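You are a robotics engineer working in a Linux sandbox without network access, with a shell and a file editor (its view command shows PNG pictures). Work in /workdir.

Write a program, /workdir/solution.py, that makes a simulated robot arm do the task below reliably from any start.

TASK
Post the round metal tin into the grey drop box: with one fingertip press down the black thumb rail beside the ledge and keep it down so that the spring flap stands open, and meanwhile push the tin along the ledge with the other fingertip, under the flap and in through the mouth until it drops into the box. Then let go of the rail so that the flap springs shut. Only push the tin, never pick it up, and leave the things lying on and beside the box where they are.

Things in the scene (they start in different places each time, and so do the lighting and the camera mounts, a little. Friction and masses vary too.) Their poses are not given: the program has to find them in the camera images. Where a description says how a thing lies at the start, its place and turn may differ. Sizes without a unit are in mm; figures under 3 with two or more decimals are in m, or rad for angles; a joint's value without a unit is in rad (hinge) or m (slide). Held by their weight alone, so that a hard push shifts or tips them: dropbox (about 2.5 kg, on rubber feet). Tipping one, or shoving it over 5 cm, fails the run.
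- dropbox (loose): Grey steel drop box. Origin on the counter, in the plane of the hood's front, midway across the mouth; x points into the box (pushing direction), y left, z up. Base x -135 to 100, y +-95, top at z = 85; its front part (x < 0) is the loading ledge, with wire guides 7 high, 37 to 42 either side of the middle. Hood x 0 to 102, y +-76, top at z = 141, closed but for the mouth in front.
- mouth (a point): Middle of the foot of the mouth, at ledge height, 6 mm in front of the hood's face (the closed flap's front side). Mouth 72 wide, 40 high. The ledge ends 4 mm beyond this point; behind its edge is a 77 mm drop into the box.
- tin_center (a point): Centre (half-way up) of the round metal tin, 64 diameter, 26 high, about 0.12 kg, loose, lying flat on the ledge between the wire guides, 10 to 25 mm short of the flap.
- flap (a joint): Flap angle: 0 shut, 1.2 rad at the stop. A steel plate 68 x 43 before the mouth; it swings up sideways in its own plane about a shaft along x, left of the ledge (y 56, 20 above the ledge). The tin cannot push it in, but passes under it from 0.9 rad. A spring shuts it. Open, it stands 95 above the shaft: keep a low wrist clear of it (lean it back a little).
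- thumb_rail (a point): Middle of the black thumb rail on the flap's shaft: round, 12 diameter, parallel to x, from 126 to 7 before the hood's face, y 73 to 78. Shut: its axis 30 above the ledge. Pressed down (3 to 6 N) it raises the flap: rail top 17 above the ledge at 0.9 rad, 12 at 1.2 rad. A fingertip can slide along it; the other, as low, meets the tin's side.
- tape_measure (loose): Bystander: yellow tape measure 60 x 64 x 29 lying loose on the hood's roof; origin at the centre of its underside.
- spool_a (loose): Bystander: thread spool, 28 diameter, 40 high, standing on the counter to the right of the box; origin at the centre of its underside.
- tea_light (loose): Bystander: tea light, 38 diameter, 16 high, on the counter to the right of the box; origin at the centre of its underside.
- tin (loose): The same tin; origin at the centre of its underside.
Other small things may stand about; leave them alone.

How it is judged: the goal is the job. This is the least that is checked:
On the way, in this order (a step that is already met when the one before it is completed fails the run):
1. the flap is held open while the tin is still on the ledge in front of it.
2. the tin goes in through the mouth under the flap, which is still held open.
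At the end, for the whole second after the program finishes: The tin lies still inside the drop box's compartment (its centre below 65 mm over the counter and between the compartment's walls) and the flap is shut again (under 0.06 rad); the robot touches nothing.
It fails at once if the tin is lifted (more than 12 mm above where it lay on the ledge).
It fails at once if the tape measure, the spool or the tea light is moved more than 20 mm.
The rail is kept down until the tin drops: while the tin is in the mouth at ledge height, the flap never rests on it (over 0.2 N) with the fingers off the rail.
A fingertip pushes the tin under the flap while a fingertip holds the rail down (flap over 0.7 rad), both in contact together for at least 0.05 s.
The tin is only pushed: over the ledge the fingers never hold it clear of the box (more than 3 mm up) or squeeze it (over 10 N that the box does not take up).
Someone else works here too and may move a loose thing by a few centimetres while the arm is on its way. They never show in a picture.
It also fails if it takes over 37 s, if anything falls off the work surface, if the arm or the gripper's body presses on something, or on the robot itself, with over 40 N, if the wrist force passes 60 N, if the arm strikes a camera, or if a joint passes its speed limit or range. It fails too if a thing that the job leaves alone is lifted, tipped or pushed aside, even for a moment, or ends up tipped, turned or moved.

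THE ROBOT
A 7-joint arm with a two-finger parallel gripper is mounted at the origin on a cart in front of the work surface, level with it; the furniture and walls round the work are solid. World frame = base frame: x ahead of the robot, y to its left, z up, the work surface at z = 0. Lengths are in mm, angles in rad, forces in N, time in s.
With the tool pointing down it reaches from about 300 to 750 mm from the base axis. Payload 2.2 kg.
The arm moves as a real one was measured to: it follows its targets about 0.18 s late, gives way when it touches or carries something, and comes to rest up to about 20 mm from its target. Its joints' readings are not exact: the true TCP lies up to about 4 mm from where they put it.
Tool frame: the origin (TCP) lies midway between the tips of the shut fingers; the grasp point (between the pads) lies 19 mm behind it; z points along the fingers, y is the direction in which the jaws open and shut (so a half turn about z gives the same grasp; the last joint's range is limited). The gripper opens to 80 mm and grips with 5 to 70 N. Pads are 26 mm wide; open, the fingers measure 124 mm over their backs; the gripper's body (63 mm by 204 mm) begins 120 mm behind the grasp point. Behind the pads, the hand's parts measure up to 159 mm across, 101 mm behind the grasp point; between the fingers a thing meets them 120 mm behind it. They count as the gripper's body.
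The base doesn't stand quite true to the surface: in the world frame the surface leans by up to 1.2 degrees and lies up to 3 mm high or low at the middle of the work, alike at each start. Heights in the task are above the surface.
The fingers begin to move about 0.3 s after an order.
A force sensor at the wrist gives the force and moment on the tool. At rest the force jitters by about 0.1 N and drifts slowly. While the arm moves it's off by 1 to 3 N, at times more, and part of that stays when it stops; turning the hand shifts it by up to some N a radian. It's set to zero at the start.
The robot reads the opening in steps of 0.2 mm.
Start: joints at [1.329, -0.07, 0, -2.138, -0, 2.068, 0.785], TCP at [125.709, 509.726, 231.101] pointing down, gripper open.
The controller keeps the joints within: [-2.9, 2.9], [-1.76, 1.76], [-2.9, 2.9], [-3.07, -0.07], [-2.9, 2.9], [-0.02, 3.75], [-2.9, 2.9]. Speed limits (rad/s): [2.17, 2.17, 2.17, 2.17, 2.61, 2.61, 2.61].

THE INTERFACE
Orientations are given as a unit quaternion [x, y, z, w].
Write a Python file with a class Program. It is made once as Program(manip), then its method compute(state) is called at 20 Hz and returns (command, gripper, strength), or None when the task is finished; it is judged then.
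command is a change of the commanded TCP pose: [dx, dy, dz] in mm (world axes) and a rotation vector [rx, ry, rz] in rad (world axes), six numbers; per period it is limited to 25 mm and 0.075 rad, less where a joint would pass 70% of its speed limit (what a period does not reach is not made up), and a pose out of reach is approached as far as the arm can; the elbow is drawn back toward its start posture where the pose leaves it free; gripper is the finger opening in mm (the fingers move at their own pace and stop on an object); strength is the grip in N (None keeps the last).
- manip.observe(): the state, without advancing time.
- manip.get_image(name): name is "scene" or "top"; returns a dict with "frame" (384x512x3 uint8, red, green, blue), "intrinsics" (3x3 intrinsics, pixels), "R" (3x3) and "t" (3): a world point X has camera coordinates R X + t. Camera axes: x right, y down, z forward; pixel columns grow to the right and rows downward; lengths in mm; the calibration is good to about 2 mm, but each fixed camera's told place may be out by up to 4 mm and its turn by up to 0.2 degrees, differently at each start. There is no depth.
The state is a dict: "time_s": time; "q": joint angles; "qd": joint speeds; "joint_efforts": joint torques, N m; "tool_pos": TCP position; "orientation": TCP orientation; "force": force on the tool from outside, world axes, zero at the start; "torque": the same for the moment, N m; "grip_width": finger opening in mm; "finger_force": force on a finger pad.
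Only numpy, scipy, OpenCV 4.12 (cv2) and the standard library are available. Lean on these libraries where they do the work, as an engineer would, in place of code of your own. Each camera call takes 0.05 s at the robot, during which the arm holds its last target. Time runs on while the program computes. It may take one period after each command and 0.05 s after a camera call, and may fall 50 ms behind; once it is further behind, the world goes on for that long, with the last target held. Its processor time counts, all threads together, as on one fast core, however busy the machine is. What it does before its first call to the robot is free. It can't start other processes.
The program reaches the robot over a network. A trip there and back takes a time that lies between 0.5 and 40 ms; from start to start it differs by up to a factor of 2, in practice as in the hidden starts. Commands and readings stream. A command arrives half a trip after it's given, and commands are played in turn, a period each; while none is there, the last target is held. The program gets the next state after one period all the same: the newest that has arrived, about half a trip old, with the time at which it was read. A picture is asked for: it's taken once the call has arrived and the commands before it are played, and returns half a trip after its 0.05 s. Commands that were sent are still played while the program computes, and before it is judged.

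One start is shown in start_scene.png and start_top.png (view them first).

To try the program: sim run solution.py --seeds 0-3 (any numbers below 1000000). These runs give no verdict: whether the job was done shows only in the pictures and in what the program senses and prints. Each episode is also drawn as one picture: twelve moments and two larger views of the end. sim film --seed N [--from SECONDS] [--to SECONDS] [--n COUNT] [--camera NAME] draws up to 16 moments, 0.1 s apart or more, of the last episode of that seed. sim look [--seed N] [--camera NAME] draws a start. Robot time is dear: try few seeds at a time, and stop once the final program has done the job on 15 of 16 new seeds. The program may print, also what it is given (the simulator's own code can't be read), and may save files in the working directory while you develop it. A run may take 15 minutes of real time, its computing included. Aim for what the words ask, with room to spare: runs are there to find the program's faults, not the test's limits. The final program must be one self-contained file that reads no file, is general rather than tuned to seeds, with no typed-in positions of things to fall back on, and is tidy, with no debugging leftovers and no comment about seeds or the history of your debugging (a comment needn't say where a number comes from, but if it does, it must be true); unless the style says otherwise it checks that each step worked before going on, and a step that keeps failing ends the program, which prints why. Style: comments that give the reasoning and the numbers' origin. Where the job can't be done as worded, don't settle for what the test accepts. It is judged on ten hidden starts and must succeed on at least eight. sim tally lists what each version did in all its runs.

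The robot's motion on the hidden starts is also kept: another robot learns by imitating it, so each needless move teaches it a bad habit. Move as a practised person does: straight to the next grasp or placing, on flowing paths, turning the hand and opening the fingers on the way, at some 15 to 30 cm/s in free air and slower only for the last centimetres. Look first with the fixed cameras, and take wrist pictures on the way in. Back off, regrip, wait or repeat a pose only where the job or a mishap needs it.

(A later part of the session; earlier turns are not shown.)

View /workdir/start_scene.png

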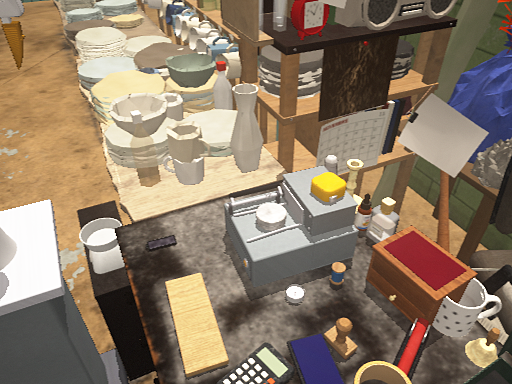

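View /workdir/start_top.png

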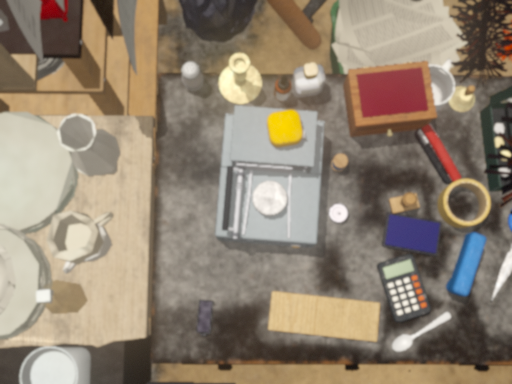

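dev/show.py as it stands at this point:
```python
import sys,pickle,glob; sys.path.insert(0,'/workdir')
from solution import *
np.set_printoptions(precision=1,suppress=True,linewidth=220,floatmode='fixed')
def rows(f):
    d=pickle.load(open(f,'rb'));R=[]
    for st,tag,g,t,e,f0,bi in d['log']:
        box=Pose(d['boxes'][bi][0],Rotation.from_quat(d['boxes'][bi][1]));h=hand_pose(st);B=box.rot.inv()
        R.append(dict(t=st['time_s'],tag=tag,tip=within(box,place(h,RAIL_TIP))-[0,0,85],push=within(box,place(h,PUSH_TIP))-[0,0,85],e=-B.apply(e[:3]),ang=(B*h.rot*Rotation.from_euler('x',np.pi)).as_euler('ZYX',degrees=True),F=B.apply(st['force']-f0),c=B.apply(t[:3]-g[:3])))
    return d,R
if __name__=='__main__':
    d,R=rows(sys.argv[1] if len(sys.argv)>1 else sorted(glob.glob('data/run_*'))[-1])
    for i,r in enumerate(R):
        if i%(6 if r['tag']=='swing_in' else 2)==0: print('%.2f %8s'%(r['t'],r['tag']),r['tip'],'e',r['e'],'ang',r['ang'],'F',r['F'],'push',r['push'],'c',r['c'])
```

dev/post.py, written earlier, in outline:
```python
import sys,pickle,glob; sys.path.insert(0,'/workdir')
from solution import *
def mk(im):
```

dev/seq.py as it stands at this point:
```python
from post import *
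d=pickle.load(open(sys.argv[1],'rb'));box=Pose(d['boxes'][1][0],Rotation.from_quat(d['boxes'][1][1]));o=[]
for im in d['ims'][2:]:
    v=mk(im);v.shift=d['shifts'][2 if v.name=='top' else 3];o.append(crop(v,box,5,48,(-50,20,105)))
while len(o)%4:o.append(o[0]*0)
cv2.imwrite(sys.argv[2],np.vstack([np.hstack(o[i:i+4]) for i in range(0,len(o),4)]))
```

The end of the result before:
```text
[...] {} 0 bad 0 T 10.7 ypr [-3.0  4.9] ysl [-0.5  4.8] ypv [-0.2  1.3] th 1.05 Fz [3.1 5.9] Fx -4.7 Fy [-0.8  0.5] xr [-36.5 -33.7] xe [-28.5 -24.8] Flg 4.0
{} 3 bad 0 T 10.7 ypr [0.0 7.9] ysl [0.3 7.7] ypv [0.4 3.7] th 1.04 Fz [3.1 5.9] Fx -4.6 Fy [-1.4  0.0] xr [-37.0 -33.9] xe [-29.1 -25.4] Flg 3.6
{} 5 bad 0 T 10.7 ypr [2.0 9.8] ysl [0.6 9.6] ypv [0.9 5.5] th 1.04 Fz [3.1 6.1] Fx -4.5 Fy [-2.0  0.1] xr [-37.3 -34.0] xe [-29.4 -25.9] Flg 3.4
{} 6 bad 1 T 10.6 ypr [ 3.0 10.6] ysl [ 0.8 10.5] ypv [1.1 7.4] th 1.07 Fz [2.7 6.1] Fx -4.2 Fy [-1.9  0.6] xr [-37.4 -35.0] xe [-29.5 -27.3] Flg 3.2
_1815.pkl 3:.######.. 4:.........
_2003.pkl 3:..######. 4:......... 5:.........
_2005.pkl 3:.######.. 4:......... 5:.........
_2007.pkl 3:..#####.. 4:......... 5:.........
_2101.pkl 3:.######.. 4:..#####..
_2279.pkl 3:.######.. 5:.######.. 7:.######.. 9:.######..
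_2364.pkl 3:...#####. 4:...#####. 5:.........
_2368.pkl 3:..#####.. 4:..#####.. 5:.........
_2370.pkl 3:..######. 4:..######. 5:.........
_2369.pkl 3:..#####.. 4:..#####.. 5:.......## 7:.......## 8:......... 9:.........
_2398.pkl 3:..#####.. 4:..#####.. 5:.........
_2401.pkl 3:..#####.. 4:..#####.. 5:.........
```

```bash
cd /workdir && cat solution.py dev/logtail.py > dev/logged.py; sim run dev/logged.py --seeds 9; sim run dev/logged.py --seeds 11; for f in $(ls data/run_* | tail -2); do echo $f; python3 - $f <<'E'
import sys; sys.path.insert(0,'dev')
from show import *
d,R=rows(sys.argv[1])
for i,r in enumerate(R):
    if r['tag'] in('press','push','see_it_drop','let_go') and i%2==0: print('%.2f %6s'%(r['t'],r['tag'][:6]),r['tip'],'e',r['e'],'ang',r['ang'],'F',r['F'],'push',r['push'])
E
done
```

```text
seed 9: ran (11.98 s, 0.13 s of it while the program computed)
  peaks (forces smoothed over 0.04 s; joint_speed as a share of its limit): {'wrist_N': 4.71, 'joint_speed': 0.27}
  printed:
    box [ 618.9 -225.1   -5.5] [-8.7 -0.7 -0.1] pre [[0.0, 0.0], [0.0, 0.0]] post [[0.2, -2.3], [-2.3, -2.5]] x0 -94.0
    box [ 618.9 -229.3    1.2] [-9.  -0.8 -0.4] pre [[-1.8, -1.5], [-2.4, -1.0]] post [[-1.6, -1.6], [-2.6, -1.0]] x0 -93.0
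    The tin is in the box and the flap is shut.
    
    /workdir/data/run_1799217064_2913.pkl
seed 9 drawn, picture: /workdir/pics/film_27_9.png
1 run
seed 11: ran (12.22 s, 0.12 s of it while the program computed)
  peaks (forces smoothed over 0.04 s; joint_speed as a share of its limit): {'wrist_N': 5.88, 'joint_speed': 0.32}
  printed:
    box [ 601.1 -223.3   -8.4] [-28.   -0.6  -0.6] pre [[0.0, 0.0], [0.0, 0.0]] post [[3.6, 1.3], [0.8, -0.9]] x0 -101.0
    box [ 6.06e+02 -2.31e+02 -1.00e-01] [-28.3  -0.9  -0.7] pre [[-0.5, 4.5], [-2.6, 0.9]] post [[-0.4, 4.5], [-2.7, 0.8]] x0 -101.0
    The tin is in the box and the flap is shut.
    
    /workdir/data/run_1799217082_2932.pkl
seed 11 drawn, picture: /workdir/pics/film_28_11.png
1 run
data/run_1799217064_2913.pkl
5.86  press [-64.3  68.2  40.7] e [ 2.8 -1.3 -0.4] ang [-29.7  -0.9  -0.0] F [-0.3  0.2 -0.4] push [-90.1  -3.4  40.9]
5.96  press [-64.1  68.5  39.9] e [ 3.0 -1.1 -0.9] ang [-29.6  -0.6  -0.0] F [-0.2  0.3 -0.1] push [-89.9  -3.1  40.1]
6.06  press [-64.2  69.2  39.4] e [ 3.0 -0.4 -0.2] ang [-29.6  -0.6   0.0] F [-0.3  0.5  0.2] push [-89.9  -2.4  39.5]
6.16  press [-64.5  69.7  38.3] e [2.6 0.1 0.9] ang [-29.6  -0.5   0.0] F [-0.3  0.4  0.1] push [-90.2  -2.0  38.4]
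6.26  press [-65.7  69.9  35.3] e [ 1.4 -0.1  0.4] ang [-29.6  -0.2  -0.1] F [-0.0  0.5  0.5] push [-91.4  -1.8  35.5]
6.36  press [-66.1  70.4  31.3] e [ 1.0 -0.1 -1.2] ang [-29.5   0.0  -0.2] F [0.0 1.7 3.0] push [-91.8  -1.2  31.5]
6.46  press [-66.0  72.5  28.5] e [ 1.2  1.2 -1.6] ang [-29.4   0.1  -0.2] F [0.4 1.4 2.7] push [-91.5   0.7  28.7]
6.56  press [-66.0  73.8  25.9] e [ 1.2  1.9 -1.7] ang [-29.5   0.2  -0.2] F [0.1 1.6 2.4] push [-91.7   2.2  26.2]
6.66  press [-66.0  74.3  23.7] e [ 1.1  1.8 -1.6] ang [-29.7   0.2  -0.2] F [-0.1  1.6  2.8] push [-91.9   2.7  23.9]
6.76  press [-66.1  74.8  21.6] e [ 1.0  1.7 -1.3] ang [-29.8   0.2  -0.2] F [0.0 1.1 2.4] push [-92.0   3.3  21.8]
6.86  press [-66.1  75.0  19.7] e [ 0.9  1.8 -0.8] ang [-29.8   0.1  -0.1] F [-0.1  1.2  2.7] push [-92.1   3.5  19.8]
6.96  press [-66.1  75.0  17.8] e [ 0.9  2.0 -0.4] ang [-29.8   0.1  -0.1] F [-0.1  1.1  2.9] push [-92.1   3.4  17.9]
7.06  press [-66.1  74.9  15.9] e [0.8 2.2 0.1] ang [-29.8   0.1  -0.0] F [-0.2  1.3  2.9] push [-92.2   3.3  15.9]
7.24   push [-66.1  74.3  12.4] e [ 0.9  2.0 -1.1] ang [-29.9   0.0   0.0] F [-0.3  1.4  2.7] push [-92.2   2.8  12.3]
7.34   push [-66.0  73.8  10.9] e [ 1.0  1.9 -0.2] ang [-29.9   0.0   0.0] F [-0.4  1.1  3.3] push [-92.1   2.3  10.9]
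7.44   push [-65.8  73.6  10.1] e [0.9 1.9 0.6] ang [-30.0  -0.0   0.0] F [-1.1  1.1  3.2] push [-92.0   2.1  10.1]
7.54   push [-65.0  73.4  10.3] e [0.4 1.8 1.2] ang [-30.0  -0.0   0.1] F [-2.4  1.2  3.1] push [-91.2   2.0  10.2]
7.64   push [-62.5  73.2  10.6] e [0.0 1.5 1.5] ang [-30.0  -0.1   0.1] F [-3.0  0.9  3.1] push [-88.8   1.7  10.4]
7.74   push [-58.9  72.6  10.9] e [-0.6  0.9  1.8] ang [-30.0  -0.1   0.2] F [-2.7  0.9  3.2] push [-85.2   1.1  10.7]
7.84   push [-54.1  72.0  11.1] e [-0.5  0.3  2.0] ang [-30.0  -0.2   0.2] F [-2.6  0.9  2.6] push [-80.3   0.5  10.9]
7.94   push [-49.1  71.5  11.0] e [-0.4 -0.2  1.9] ang [-29.9  -0.2   0.2] F [-3.1  0.9  3.3] push [-75.2  -0.0  10.9]
8.04   push [-44.6  71.1  10.7] e [-0.6 -0.5  1.6] ang [-29.9  -0.1   0.1] F [-2.9  0.5  3.3] push [-70.7  -0.4  10.6]
8.14   push [-40.1  71.0  10.6] e [-0.7 -0.6  1.5] ang [-29.6  -0.1   0.1] F [-3.3  0.5  3.8] push [-65.9  -0.6  10.5]
8.24   push [-36.8  71.1  10.5] e [-0.6 -0.5  1.4] ang [-28.5  -0.1   0.1] F [-2.5  0.6  3.7] push [-61.1  -1.0  10.4]
8.34   push [-34.8  71.1  10.3] e [-0.6 -0.5  1.3] ang [-26.2  -0.1   0.1] F [-2.9  0.4  3.8] push [-56.3  -1.9  10.3]
8.44   push [-34.9  71.1  10.0] e [-1.4 -0.4  1.0] ang [-23.1   0.0   0.0] F [-2.5  0.1  3.5] push [-52.4  -2.9   9.9]
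8.54   push [-35.1  71.1   9.9] e [-1.8 -0.4  0.9] ang [-19.8   0.1   0.1] F [-1.9 -0.1  4.5] push [-48.3  -3.9   9.8]
8.64   push [-35.4  71.0   9.9] e [-2.3 -0.5  0.8] ang [-16.3   0.1   0.1] F [-1.0  0.6  3.8] push [-44.0  -4.7   9.7]
8.74   push [-35.4  70.9   9.9] e [-2.5 -0.7  0.8] ang [-12.9   0.1   0.1] F [-1.0  0.6  4.4] push [-39.5  -5.2   9.7]
8.84   push [-35.4  70.7   9.9] e [-2.4 -0.9  0.8] ang [-9.5  0.0  0.1] F [-0.4  0.4  4.1] push [-34.9  -5.4   9.7]
8.94 see_it [-35.3  70.6   9.8] e [-2.3 -1.0  0.7] ang [-6.7  0.0  0.1] F [-0.7  0.2  4.0] push [-31.1  -5.4   9.6]
9.04 see_it [-35.2  70.6   9.7] e [-2.1 -1.1  0.6] ang [-5.0  0.0  0.2] F [-0.7 -0.3  3.9] push [-28.7  -5.3   9.5]
9.14 see_it [-35.1  70.5   9.6] e [-1.8 -1.2  0.5] ang [-4.2 -0.0  0.1] F [-0.9 -0.0  4.5] push [-27.7  -5.3   9.4]
9.24 see_it [-35.1  70.4   9.6] e [-1.6 -1.2  0.6] ang [-3.9 -0.0  0.1] F [-0.5 -0.1  4.5] push [-27.2  -5.3   9.5]
9.34 let_go [-35.2  70.4   9.5] e [-1.5 -1.2  0.6] ang [-3.7 -0.0  0.0] F [-0.4  0.1  4.2] push [-27.0  -5.2   9.5]
9.53 let_go [-35.2  70.4   9.6] e [-1.4 -1.2  0.6] ang [-3.4 -0.0 -0.0] F [-0.3 -0.2  4.4] push [-26.7  -5.2   9.6]
9.63 let_go [-34.6  70.5  10.4] e [-0.7 -1.2  1.3] ang [-3.3 -0.1 -0.0] F [-1.8  0.4  3.6] push [-25.9  -5.1  10.4]
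9.73 let_go [-34.5  71.0  11.7] e [-0.3 -0.7  1.7] ang [-3.2  0.0  0.0] F [-1.6  0.3  3.3] push [-25.7  -4.6  11.7]
9.83 let_go [-34.5  71.2  14.4] e [ 0.7 -0.5  1.3] ang [-3.2 -0.0  0.0] F [-0.5  0.2  2.3] push [-25.6  -4.4  14.4]
9.93 let_go [-34.6  70.5  19.9] e [ 2.6 -1.2  0.3] ang [-3.1 -0.3 -0.0] F [ 0.4 -1.0  0.8] push [-25.7  -5.1  20.0]
10.03 let_go [-36.0  68.3  27.9] e [ 4.3 -3.4 -1.4] ang [-3.2 -0.5 -0.2] F [ 1.0 -2.0 -0.1] push [-27.1  -7.3  28.2]
10.13 let_go [-40.6  67.4  37.8] e [ 3.3 -4.3 -3.6] ang [-3.2 -0.2 -0.2] F [-0.4  0.1 -0.2] push [-31.8  -8.2  38.1]
10.23 let_go [-45.6  68.6  49.5] e [ 2.0 -3.1 -3.9] ang [-3.1  0.0 -0.1] F [-0.5  0.7 -0.1] push [-36.7  -7.0  49.7]
10.33 let_go [-49.3  69.6  61.6] e [ 1.4 -2.1 -1.8] ang [-3.1  0.0 -0.1] F [-0.0  0.3 -0.1] push [-40.4  -6.0  61.7]
10.43 let_go [-51.9  70.0  71.2] e [ 0.8 -1.7  1.3] ang [-3.1 -0.1 -0.1] F [-0.5  0.2  0.8] push [-43.0  -5.6  71.4]
10.53 let_go [-53.5  70.3  76.6] e [ 0.2 -1.4  3.7] ang [-3.1 -0.2 -0.1] F [-0.5  0.4  0.7] push [-44.6  -5.3  76.8]
data/run_1799217082_2932.pkl
5.87  press [-72.5  68.1  40.3] e [ 2.7 -1.5 -0.7] ang [-29.6  -0.5  -0.0] F [0.2 0.2 0.2] push [-98.3  -3.5  40.5]
5.97  press [-72.6  68.9  39.9] e [ 2.5 -0.6 -1.0] ang [-29.6  -0.4  -0.1] F [-0.1  0.4  0.0] push [-98.4  -2.7  40.1]
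6.07  press [-73.1  70.2  39.8] e [ 2.1  0.6 -0.4] ang [-29.5  -0.3  -0.0] F [-0.5  0.6  0.4] push [-98.7  -1.5  40.0]
6.17  press [-73.4  70.9  39.5] e [1.8 1.3 0.9] ang [-29.4  -0.3  -0.0] F [-0.5  0.6  0.4] push [-98.9  -0.8  39.6]
6.27  press [-74.0  70.9  37.8] e [1.2 1.1 1.7] ang [-29.4  -0.2  -0.1] F [-0.5  0.6  0.5] push [-99.5  -0.8  38.0]
6.37  press [-74.3  70.7  34.4] e [1.0 0.5 0.7] ang [-29.4  -0.0  -0.2] F [-0.4  1.4  3.6] push [-99.8  -1.0  34.7]
6.47  press [-74.4  72.7  31.3] e [0.9 1.8 0.1] ang [-29.3   0.0  -0.2] F [-0.5  1.9  2.7] push [-99.8   1.0  31.6]
6.57  press [-74.4  74.3  28.2] e [ 0.8  2.6 -0.7] ang [-29.3   0.0  -0.2] F [-0.4  1.7  3.1] push [-99.9   2.5  28.5]
6.67  press [-74.6  75.1  25.2] e [ 0.6  2.9 -1.3] ang [-29.6  -0.0  -0.1] F [-0.4  1.9  2.7] push [-100.3    3.5   25.4]
6.77  press [-74.6  75.8  22.8] e [ 0.5  2.9 -1.3] ang [-29.7  -0.0  -0.1] F [-0.3  1.8  2.6] push [-100.5    4.2   23.0]
6.87  press [-74.6  76.0  20.6] e [ 0.4  2.8 -1.2] ang [-29.8  -0.0  -0.1] F [-0.2  1.9  2.7] push [-100.6    4.4   20.7]
6.97  press [-74.6  75.8  18.7] e [ 0.4  2.7 -0.7] ang [-29.8  -0.0  -0.1] F [0.2 2.0 2.9] push [-100.6    4.3   18.8]
7.07  press [-74.6  75.7  16.8] e [ 0.4  2.9 -0.2] ang [-29.9  -0.0  -0.0] F [-0.4  2.0  3.0] push [-100.7    4.1   16.8]
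7.17   push [-74.6  75.4  14.9] e [ 0.3  2.5 -1.5] ang [-29.9  -0.0  -0.0] F [-0.5  1.7  3.1] push [-100.7    3.9   14.9]
7.36   push [-74.6  74.4  11.3] e [ 0.3  2.3 -0.9] ang [-30.0  -0.0   0.0] F [-0.3  1.6  3.0] push [-100.8    3.0   11.3]
7.46   push [-74.4  74.0  10.2] e [0.5 2.2 0.0] ang [-30.0  -0.0   0.0] F [-0.8  1.3  3.5] push [-100.6    2.6   10.2]
7.56   push [-74.0  73.9  10.1] e [0.1 2.3 0.9] ang [-30.1  -0.0   0.0] F [-1.6  1.5  3.8] push [-100.4    2.5   10.0]
7.66   push [-72.4  74.1  10.6] e [-0.3  2.5  1.5] ang [-30.1  -0.1   0.1] F [-2.8  1.5  3.6] push [-98.8   2.7  10.5]
7.76   push [-69.5  73.9  10.8] e [-1.1  2.3  1.7] ang [-30.2  -0.1   0.2] F [-2.8  0.9  3.5] push [-95.9   2.5  10.6]
7.86   push [-65.1  73.2  11.0] e [-1.3  1.6  1.9] ang [-30.1  -0.1   0.2] F [-2.7  1.2  3.2] push [-91.4   1.8  10.8]
7.96   push [-60.0  72.2  11.1] e [-1.0  0.5  1.9] ang [-29.9  -0.1   0.2] F [-3.3  1.4  3.4] push [-86.1   0.7  10.9]
8.06   push [-55.1  71.2  10.9] e [-0.9 -0.5  1.8] ang [-29.8  -0.1   0.1] F [-3.0  0.7  3.9] push [-81.1  -0.3  10.7]
8.16   push [-50.1  70.6  10.8] e [-0.8 -1.1  1.7] ang [-29.7  -0.1   0.1] F [-2.6  1.0  3.8] push [-76.0  -1.0  10.7]
8.26   push [-45.3  70.2  10.7] e [-0.9 -1.5  1.6] ang [-29.7  -0.1   0.1] F [-3.1  0.4  4.1] push [-71.2  -1.3  10.6]
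8.36   push [-41.1  70.1  10.5] e [-1.3 -1.6  1.5] ang [-29.5  -0.0   0.0] F [-3.2 -0.0  4.1] push [-66.8  -1.5  10.5]
8.46   push [-37.8  70.3  10.4] e [-1.5 -1.3  1.4] ang [-28.6   0.0   0.0] F [-3.4  0.3  4.4] push [-62.3  -1.7  10.4]
8.56   push [-35.7  70.5  10.4] e [-1.5 -1.0  1.3] ang [-26.7   0.1   0.0] F [-3.3 -0.2  4.6] push [-57.7  -2.3  10.3]
8.66   push [-35.4  70.6  10.2] e [-2.1 -0.9  1.2] ang [-23.7   0.2   0.0] F [-3.2  0.2  5.7] push [-53.6  -3.3  10.2]
8.76   push [-35.9  70.5  10.4] e [-2.8 -0.9  1.3] ang [-20.3   0.2   0.0] F [-2.3  0.0  4.9] push [-49.6  -4.4  10.3]
8.86   push [-36.0  70.6  10.3] e [-3.1 -0.8  1.3] ang [-16.8   0.2   0.1] F [-0.8  0.1  6.2] push [-45.2  -5.0  10.2]
8.96   push [-36.0  70.8  10.5] e [-3.2 -0.7  1.4] ang [-13.2   0.2   0.2] F [-1.5 -0.4  5.1] push [-40.5  -5.2  10.2]
9.06   push [-36.0  71.0  10.4] e [-3.2 -0.6  1.3] ang [-9.7  0.1  0.2] F [-1.1 -0.1  5.9] push [-35.8  -5.1  10.1]
9.16 see_it [-35.9  71.2  10.5] e [-2.9 -0.4  1.3] ang [-6.7  0.1  0.2] F [-0.7 -0.0  5.4] push [-31.8  -4.8  10.2]
9.26 see_it [-35.8  71.4  10.4] e [-2.6 -0.3  1.2] ang [-4.9  0.1  0.3] F [-1.0  0.3  5.4] push [-29.2  -4.5  10.0]
9.36 see_it [-35.7  71.7  10.2] e [-2.3  0.0  1.0] ang [-4.0  0.0  0.2] F [-0.9  0.5  4.9] push [-28.0  -4.0   9.9]
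9.46 see_it [-35.8  72.1  10.0] e [-2.2  0.4  0.9] ang [-3.6  0.0  0.2] F [-0.8  0.5  4.9] push [-27.6  -3.6   9.7]
9.56 let_go [-35.8  72.2   9.9] e [-1.9  0.4  0.9] ang [-3.4  0.0  0.1] F [-0.8  0.4  4.6] push [-27.2  -3.5   9.8]
9.75 let_go [-35.8  72.1  10.0] e [-1.9  0.4  0.9] ang [-3.2 -0.0  0.1] F [-1.1  0.6  4.8] push [-26.9  -3.5   9.9]
9.85 let_go [-35.1  72.4  10.8] e [-1.1  0.7  1.6] ang [-3.1 -0.1  0.1] F [-2.0  0.6  3.4] push [-26.1  -3.2  10.7]
9.95 let_go [-34.9  73.1  11.9] e [-0.6  1.4  1.8] ang [-3.0 -0.1  0.1] F [-1.8  0.2  3.3] push [-25.9  -2.5  11.7]
10.05 let_go [-35.1  73.3  14.2] e [0.2 1.6 1.0] ang [-3.0 -0.1  0.1] F [-1.1  0.9  2.1] push [-26.1  -2.3  14.0]
10.15 let_go [-35.6  73.9  19.3] e [ 1.7  2.2 -0.4] ang [-2.9 -0.2  0.2] F [0.3 1.3 1.9] push [-26.5  -1.7  19.1]
10.25 let_go [-36.8  73.5  27.5] e [ 3.6  1.8 -2.1] ang [-2.9 -0.4  0.2] F [ 0.7 -0.3  1.0] push [-27.7  -2.1  27.3]
10.35 let_go [-40.5  72.5  38.3] e [ 3.6  0.8 -3.3] ang [-2.9 -0.2  0.1] F [ 0.1  0.3 -0.3] push [-31.4  -3.1  38.1]
10.45 let_go [-45.4  72.0  50.1] e [ 2.4  0.3 -3.5] ang [-2.9 -0.0  0.1] F [-0.7  0.8  0.1] push [-36.2  -3.5  50.0]
10.55 let_go [-49.6  72.3  61.8] e [ 1.3  0.6 -1.7] ang [-2.8  0.0  0.1] F [-0.2  0.7  0.2] push [-40.2  -3.3  61.7]
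10.65 let_go [-52.4  72.6  71.4] e [0.5 0.9 1.4] ang [-2.8 -0.1  0.1] F [-1.0  0.5  0.9] push [-43.1  -2.9  71.2]
10.75 let_go [-54.1  72.7  76.8] e [-0.3  1.0  3.7] ang [-2.9 -0.1  0.2] F [-0.6  0.4  0.7] push [-44.9  -2.8  76.6]
```

```bash
cd /workdir && cat > dev/cmp.py <<'E'
from post import *
for f in sys.argv[1:]:
    d=pickle.load(open(f,'rb'));print(f,[b[0] for b in d['boxes']])
    for i in(2,3):
        v=mk(d['ims'][i]);print('  ',v.name,v.t,v.hand.pos,fingertip_shift(v),d['shifts'][i])
    box=Pose(d['boxes'][1][0],Rotation.from_quat(d['boxes'][1][1]));print('  ',box.rot.as_euler('ZYX',degrees=True),place(box,np.array([-50,72,95.])))
    for st,tag,*_ in d['log']:
        if tag=='settle': print('   settle',st['time_s'],st['tool_pos'])
E
python3 dev/cmp.py data/run_1799216367_2369.pkl data/run_1799217064_2913.pkl data/run_1799216373_2401.pkl data/run_1799217082_2932.pkl
```

View /workdir/pics/film_27_9.png

```text
data/run_1799216367_2369.pkl [array([ 618.86, -225.11,   -5.53]), array([ 618.89, -229.59,    1.41]), array([ 618.79, -231.5 ,    0.38])]
   top 4.3083 [ 531.94 -173.22  141.14] (array([-1.88, -1.38]), np.float32(0.51264757)) [-1.75 -1.54]
   scene 4.3917 [ 532.24 -173.5   141.3 ] (array([-2.38, -1.  ]), np.float32(0.7104301)) [-2.61 -1.03]
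   [-8.97 -0.8  -0.43] [ 579.55 -149.77   95.16]
   settle 4.125 [ 531.35 -169.36  142.04]
   settle 4.175 [ 531.55 -171.53  141.42]
   settle 12.075 [ 552.05 -163.48  150.27]
   settle 12.125 [ 551.46 -162.64  149.58]
data/run_1799217064_2913.pkl [array([ 618.86, -225.11,   -5.53]), array([ 618.91, -229.32,    1.23])]
   top 4.3083 [ 531.78 -174.2   141.14] (array([-1.75, -1.5 ]), np.float32(0.51148456)) [-1.63 -1.64]
   scene 4.3917 [ 532.09 -174.48  141.3 ] (array([-2.38, -1.  ]), np.float32(0.7091361)) [-2.58 -1.04]
   [-8.97 -0.83 -0.41] [ 579.51 -149.52   94.98]
   settle 4.125 [ 531.2  -170.33  142.04]
   settle 4.175 [ 531.4  -172.5   141.42]
data/run_1799216373_2401.pkl [array([ 601.11, -223.3 ,   -8.35]), array([ 605.92, -230.93,    0.28])]
   top 4.2167 [ 532.21 -144.15  138.62] (array([-0.5,  4.5]), np.float32(0.5267746)) [-0.41  4.49]
   scene 4.3083 [ 532.63 -143.99  138.82] (array([-2.62,  1.  ]), np.float32(0.6938967)) [-2.68  0.91]
   [-28.29  -0.88  -0.73] [ 595.33 -142.08   93.58]
   settle 3.975 [ 530.43 -139.67  139.98]
   settle 4.025 [ 531.07 -141.99  139.22]
   settle 4.075 [ 531.56 -143.39  138.72]
data/run_1799217082_2932.pkl [array([ 601.11, -223.3 ,   -8.35]), array([ 606.03, -230.97,   -0.08])]
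   top 4.2667 [ 531.78 -145.02  138.67] (array([-0.5,  4.5]), np.float32(0.5292763)) [-0.41  4.49]
   scene 4.3583 [ 532.21 -144.86  138.86] (array([-2.62,  0.88]), np.float32(0.69740117)) [-2.68  0.78]
   [-28.34  -0.91  -0.74] [ 595.47 -142.08   93.17]
   settle 4.025 [ 530.02 -140.64  140.03]
   settle 4.075 [ 530.64 -142.88  139.24]
   settle 4.125 [ 531.17 -144.27  138.79]
```

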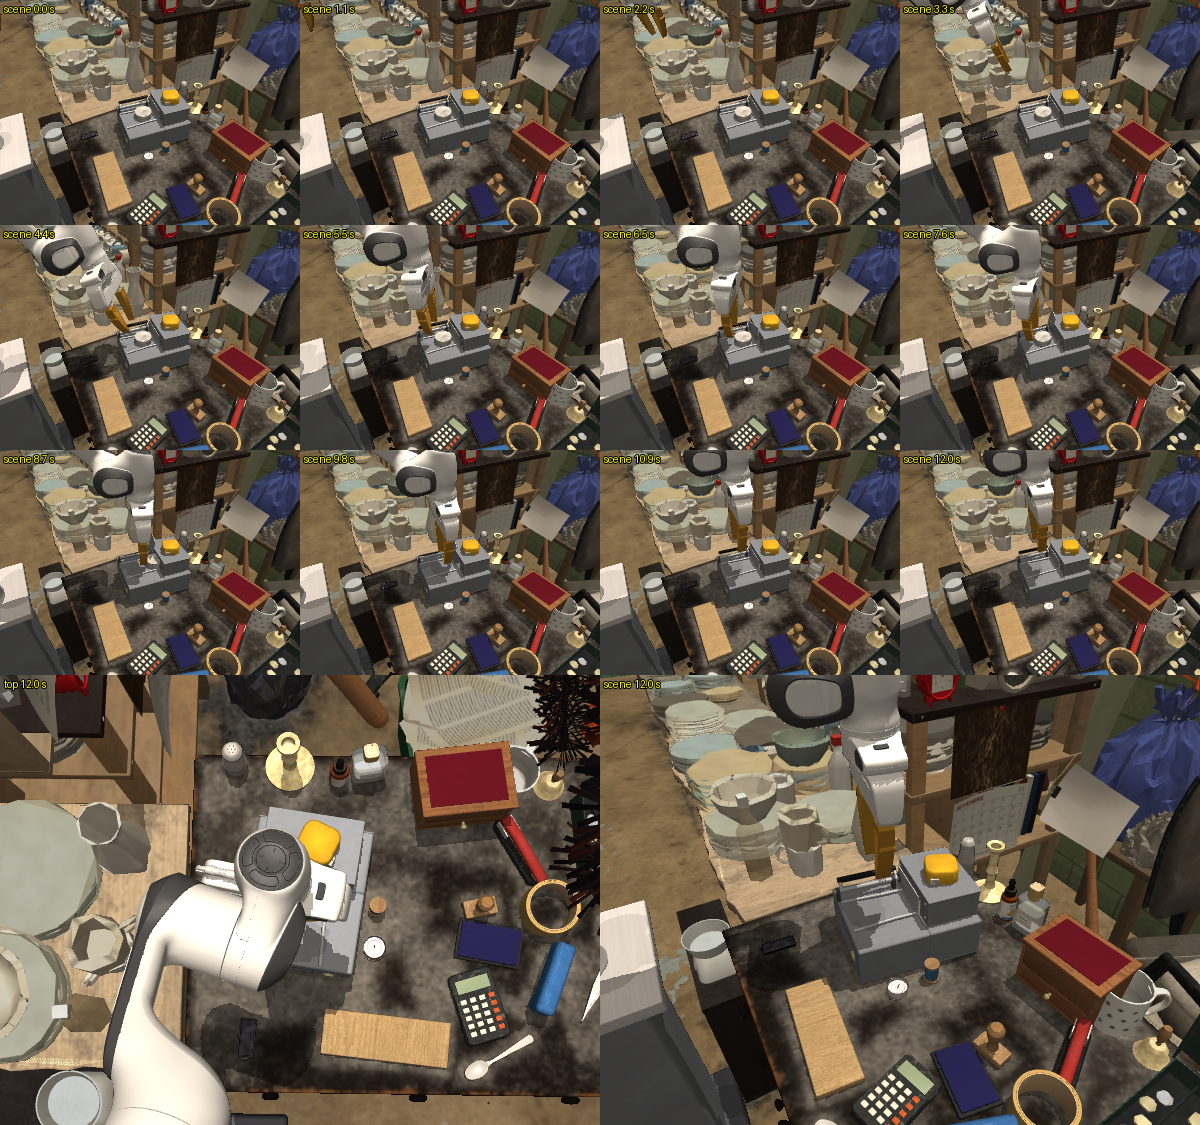

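```bash
cd /workdir && (cat solution.py; echo "END_X = -38.0"; cat dev/logtail.py) > dev/short.py; sim run dev/short.py --seeds 12; f=$(ls data/run_* | tail -1); python3 dev/seq.py $f /tmp/s.png; python3 - $f <<'E'
import sys; sys.path.insert(0,'dev')
from show import *
d,R=rows(sys.argv[1])
for i,r in enumerate(R):
    if r['tag'] in('see_it_drop',) and i%3==0: print('%.2f %6s'%(r['t'],r['tag'][:6]),r['tip'],'ang',r['ang'],'F',r['F'],'push',r['push'])
E
```

View /tmp/s.png

```text
seed 12: ran (12.76 s, 0.05 s of it while the program computed)
  peaks (forces smoothed over 0.04 s; joint_speed as a share of its limit): {'wrist_N': 4.97, 'joint_speed': 0.32}
  printed:
    box [ 601.7 -156.    -8.7] [-24.4  -1.1  -0.1] pre [[0.0, 0.0], [0.0, 0.0]] post [[-0.3, -0.2], [0.5, -1.3]] x0 -99.0
    box [ 602.9 -161.5   -0. ] [-24.6  -1.2  -0.3] pre [[-2.9, 1.4], [-0.8, 0.8]] post [[-2.8, 1.3], [-0.9, 0.7]] x0 -98.0
    The tin is in the box and the flap is shut.
    
    /workdir/data/run_1799217129_3011.pkl
seed 12 drawn, picture: /workdir/pics/film_29_12.png
1 run
8.38 see_it [-35.6  70.5   9.2] ang [-14.5  -0.1  -0.3] F [-0.7  0.7  4.1] push [-41.8  -5.4   9.6]
8.53 see_it [-35.7  70.5   9.2] ang [-13.8  -0.0  -0.2] F [-0.9  0.7  4.0] push [-41.0  -5.5   9.5]
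8.68 see_it [-35.8  70.5   9.3] ang [-13.6  -0.0  -0.2] F [-0.9  0.7  3.9] push [-40.9  -5.5   9.6]
8.92 see_it [-35.9  70.5   9.3] ang [-13.3  -0.0  -0.2] F [-0.7  0.6  4.0] push [-40.5  -5.5   9.6]
9.07 see_it [-35.9  70.4   9.3] ang [-12.3  -0.0  -0.1] F [-0.5  1.2  4.2] push [-39.2  -5.6   9.5]
9.30 see_it [-35.9  70.2   9.3] ang [-10.5  -0.0  -0.0] F [-0.6  0.8  4.1] push [-36.8  -5.9   9.4]
9.45 see_it [-35.8  70.2   9.3] ang [-9.9 -0.0 -0.0] F [-0.7  0.3  4.1] push [-35.9  -5.9   9.3]
9.60 see_it [-35.8  70.2   9.3] ang [-9.0 -0.1  0.0] F [-0.7  0.5  4.3] push [-34.7  -5.9   9.3]
9.83 see_it [-35.7  70.1   9.3] ang [-7.6 -0.0  0.1] F [-0.9  0.6  4.4] push [-32.7  -6.0   9.2]
9.98 see_it [-35.6  70.0   9.3] ang [-6.9 -0.0  0.0] F [-0.9  0.5  4.3] push [-31.8  -6.0   9.3]
```

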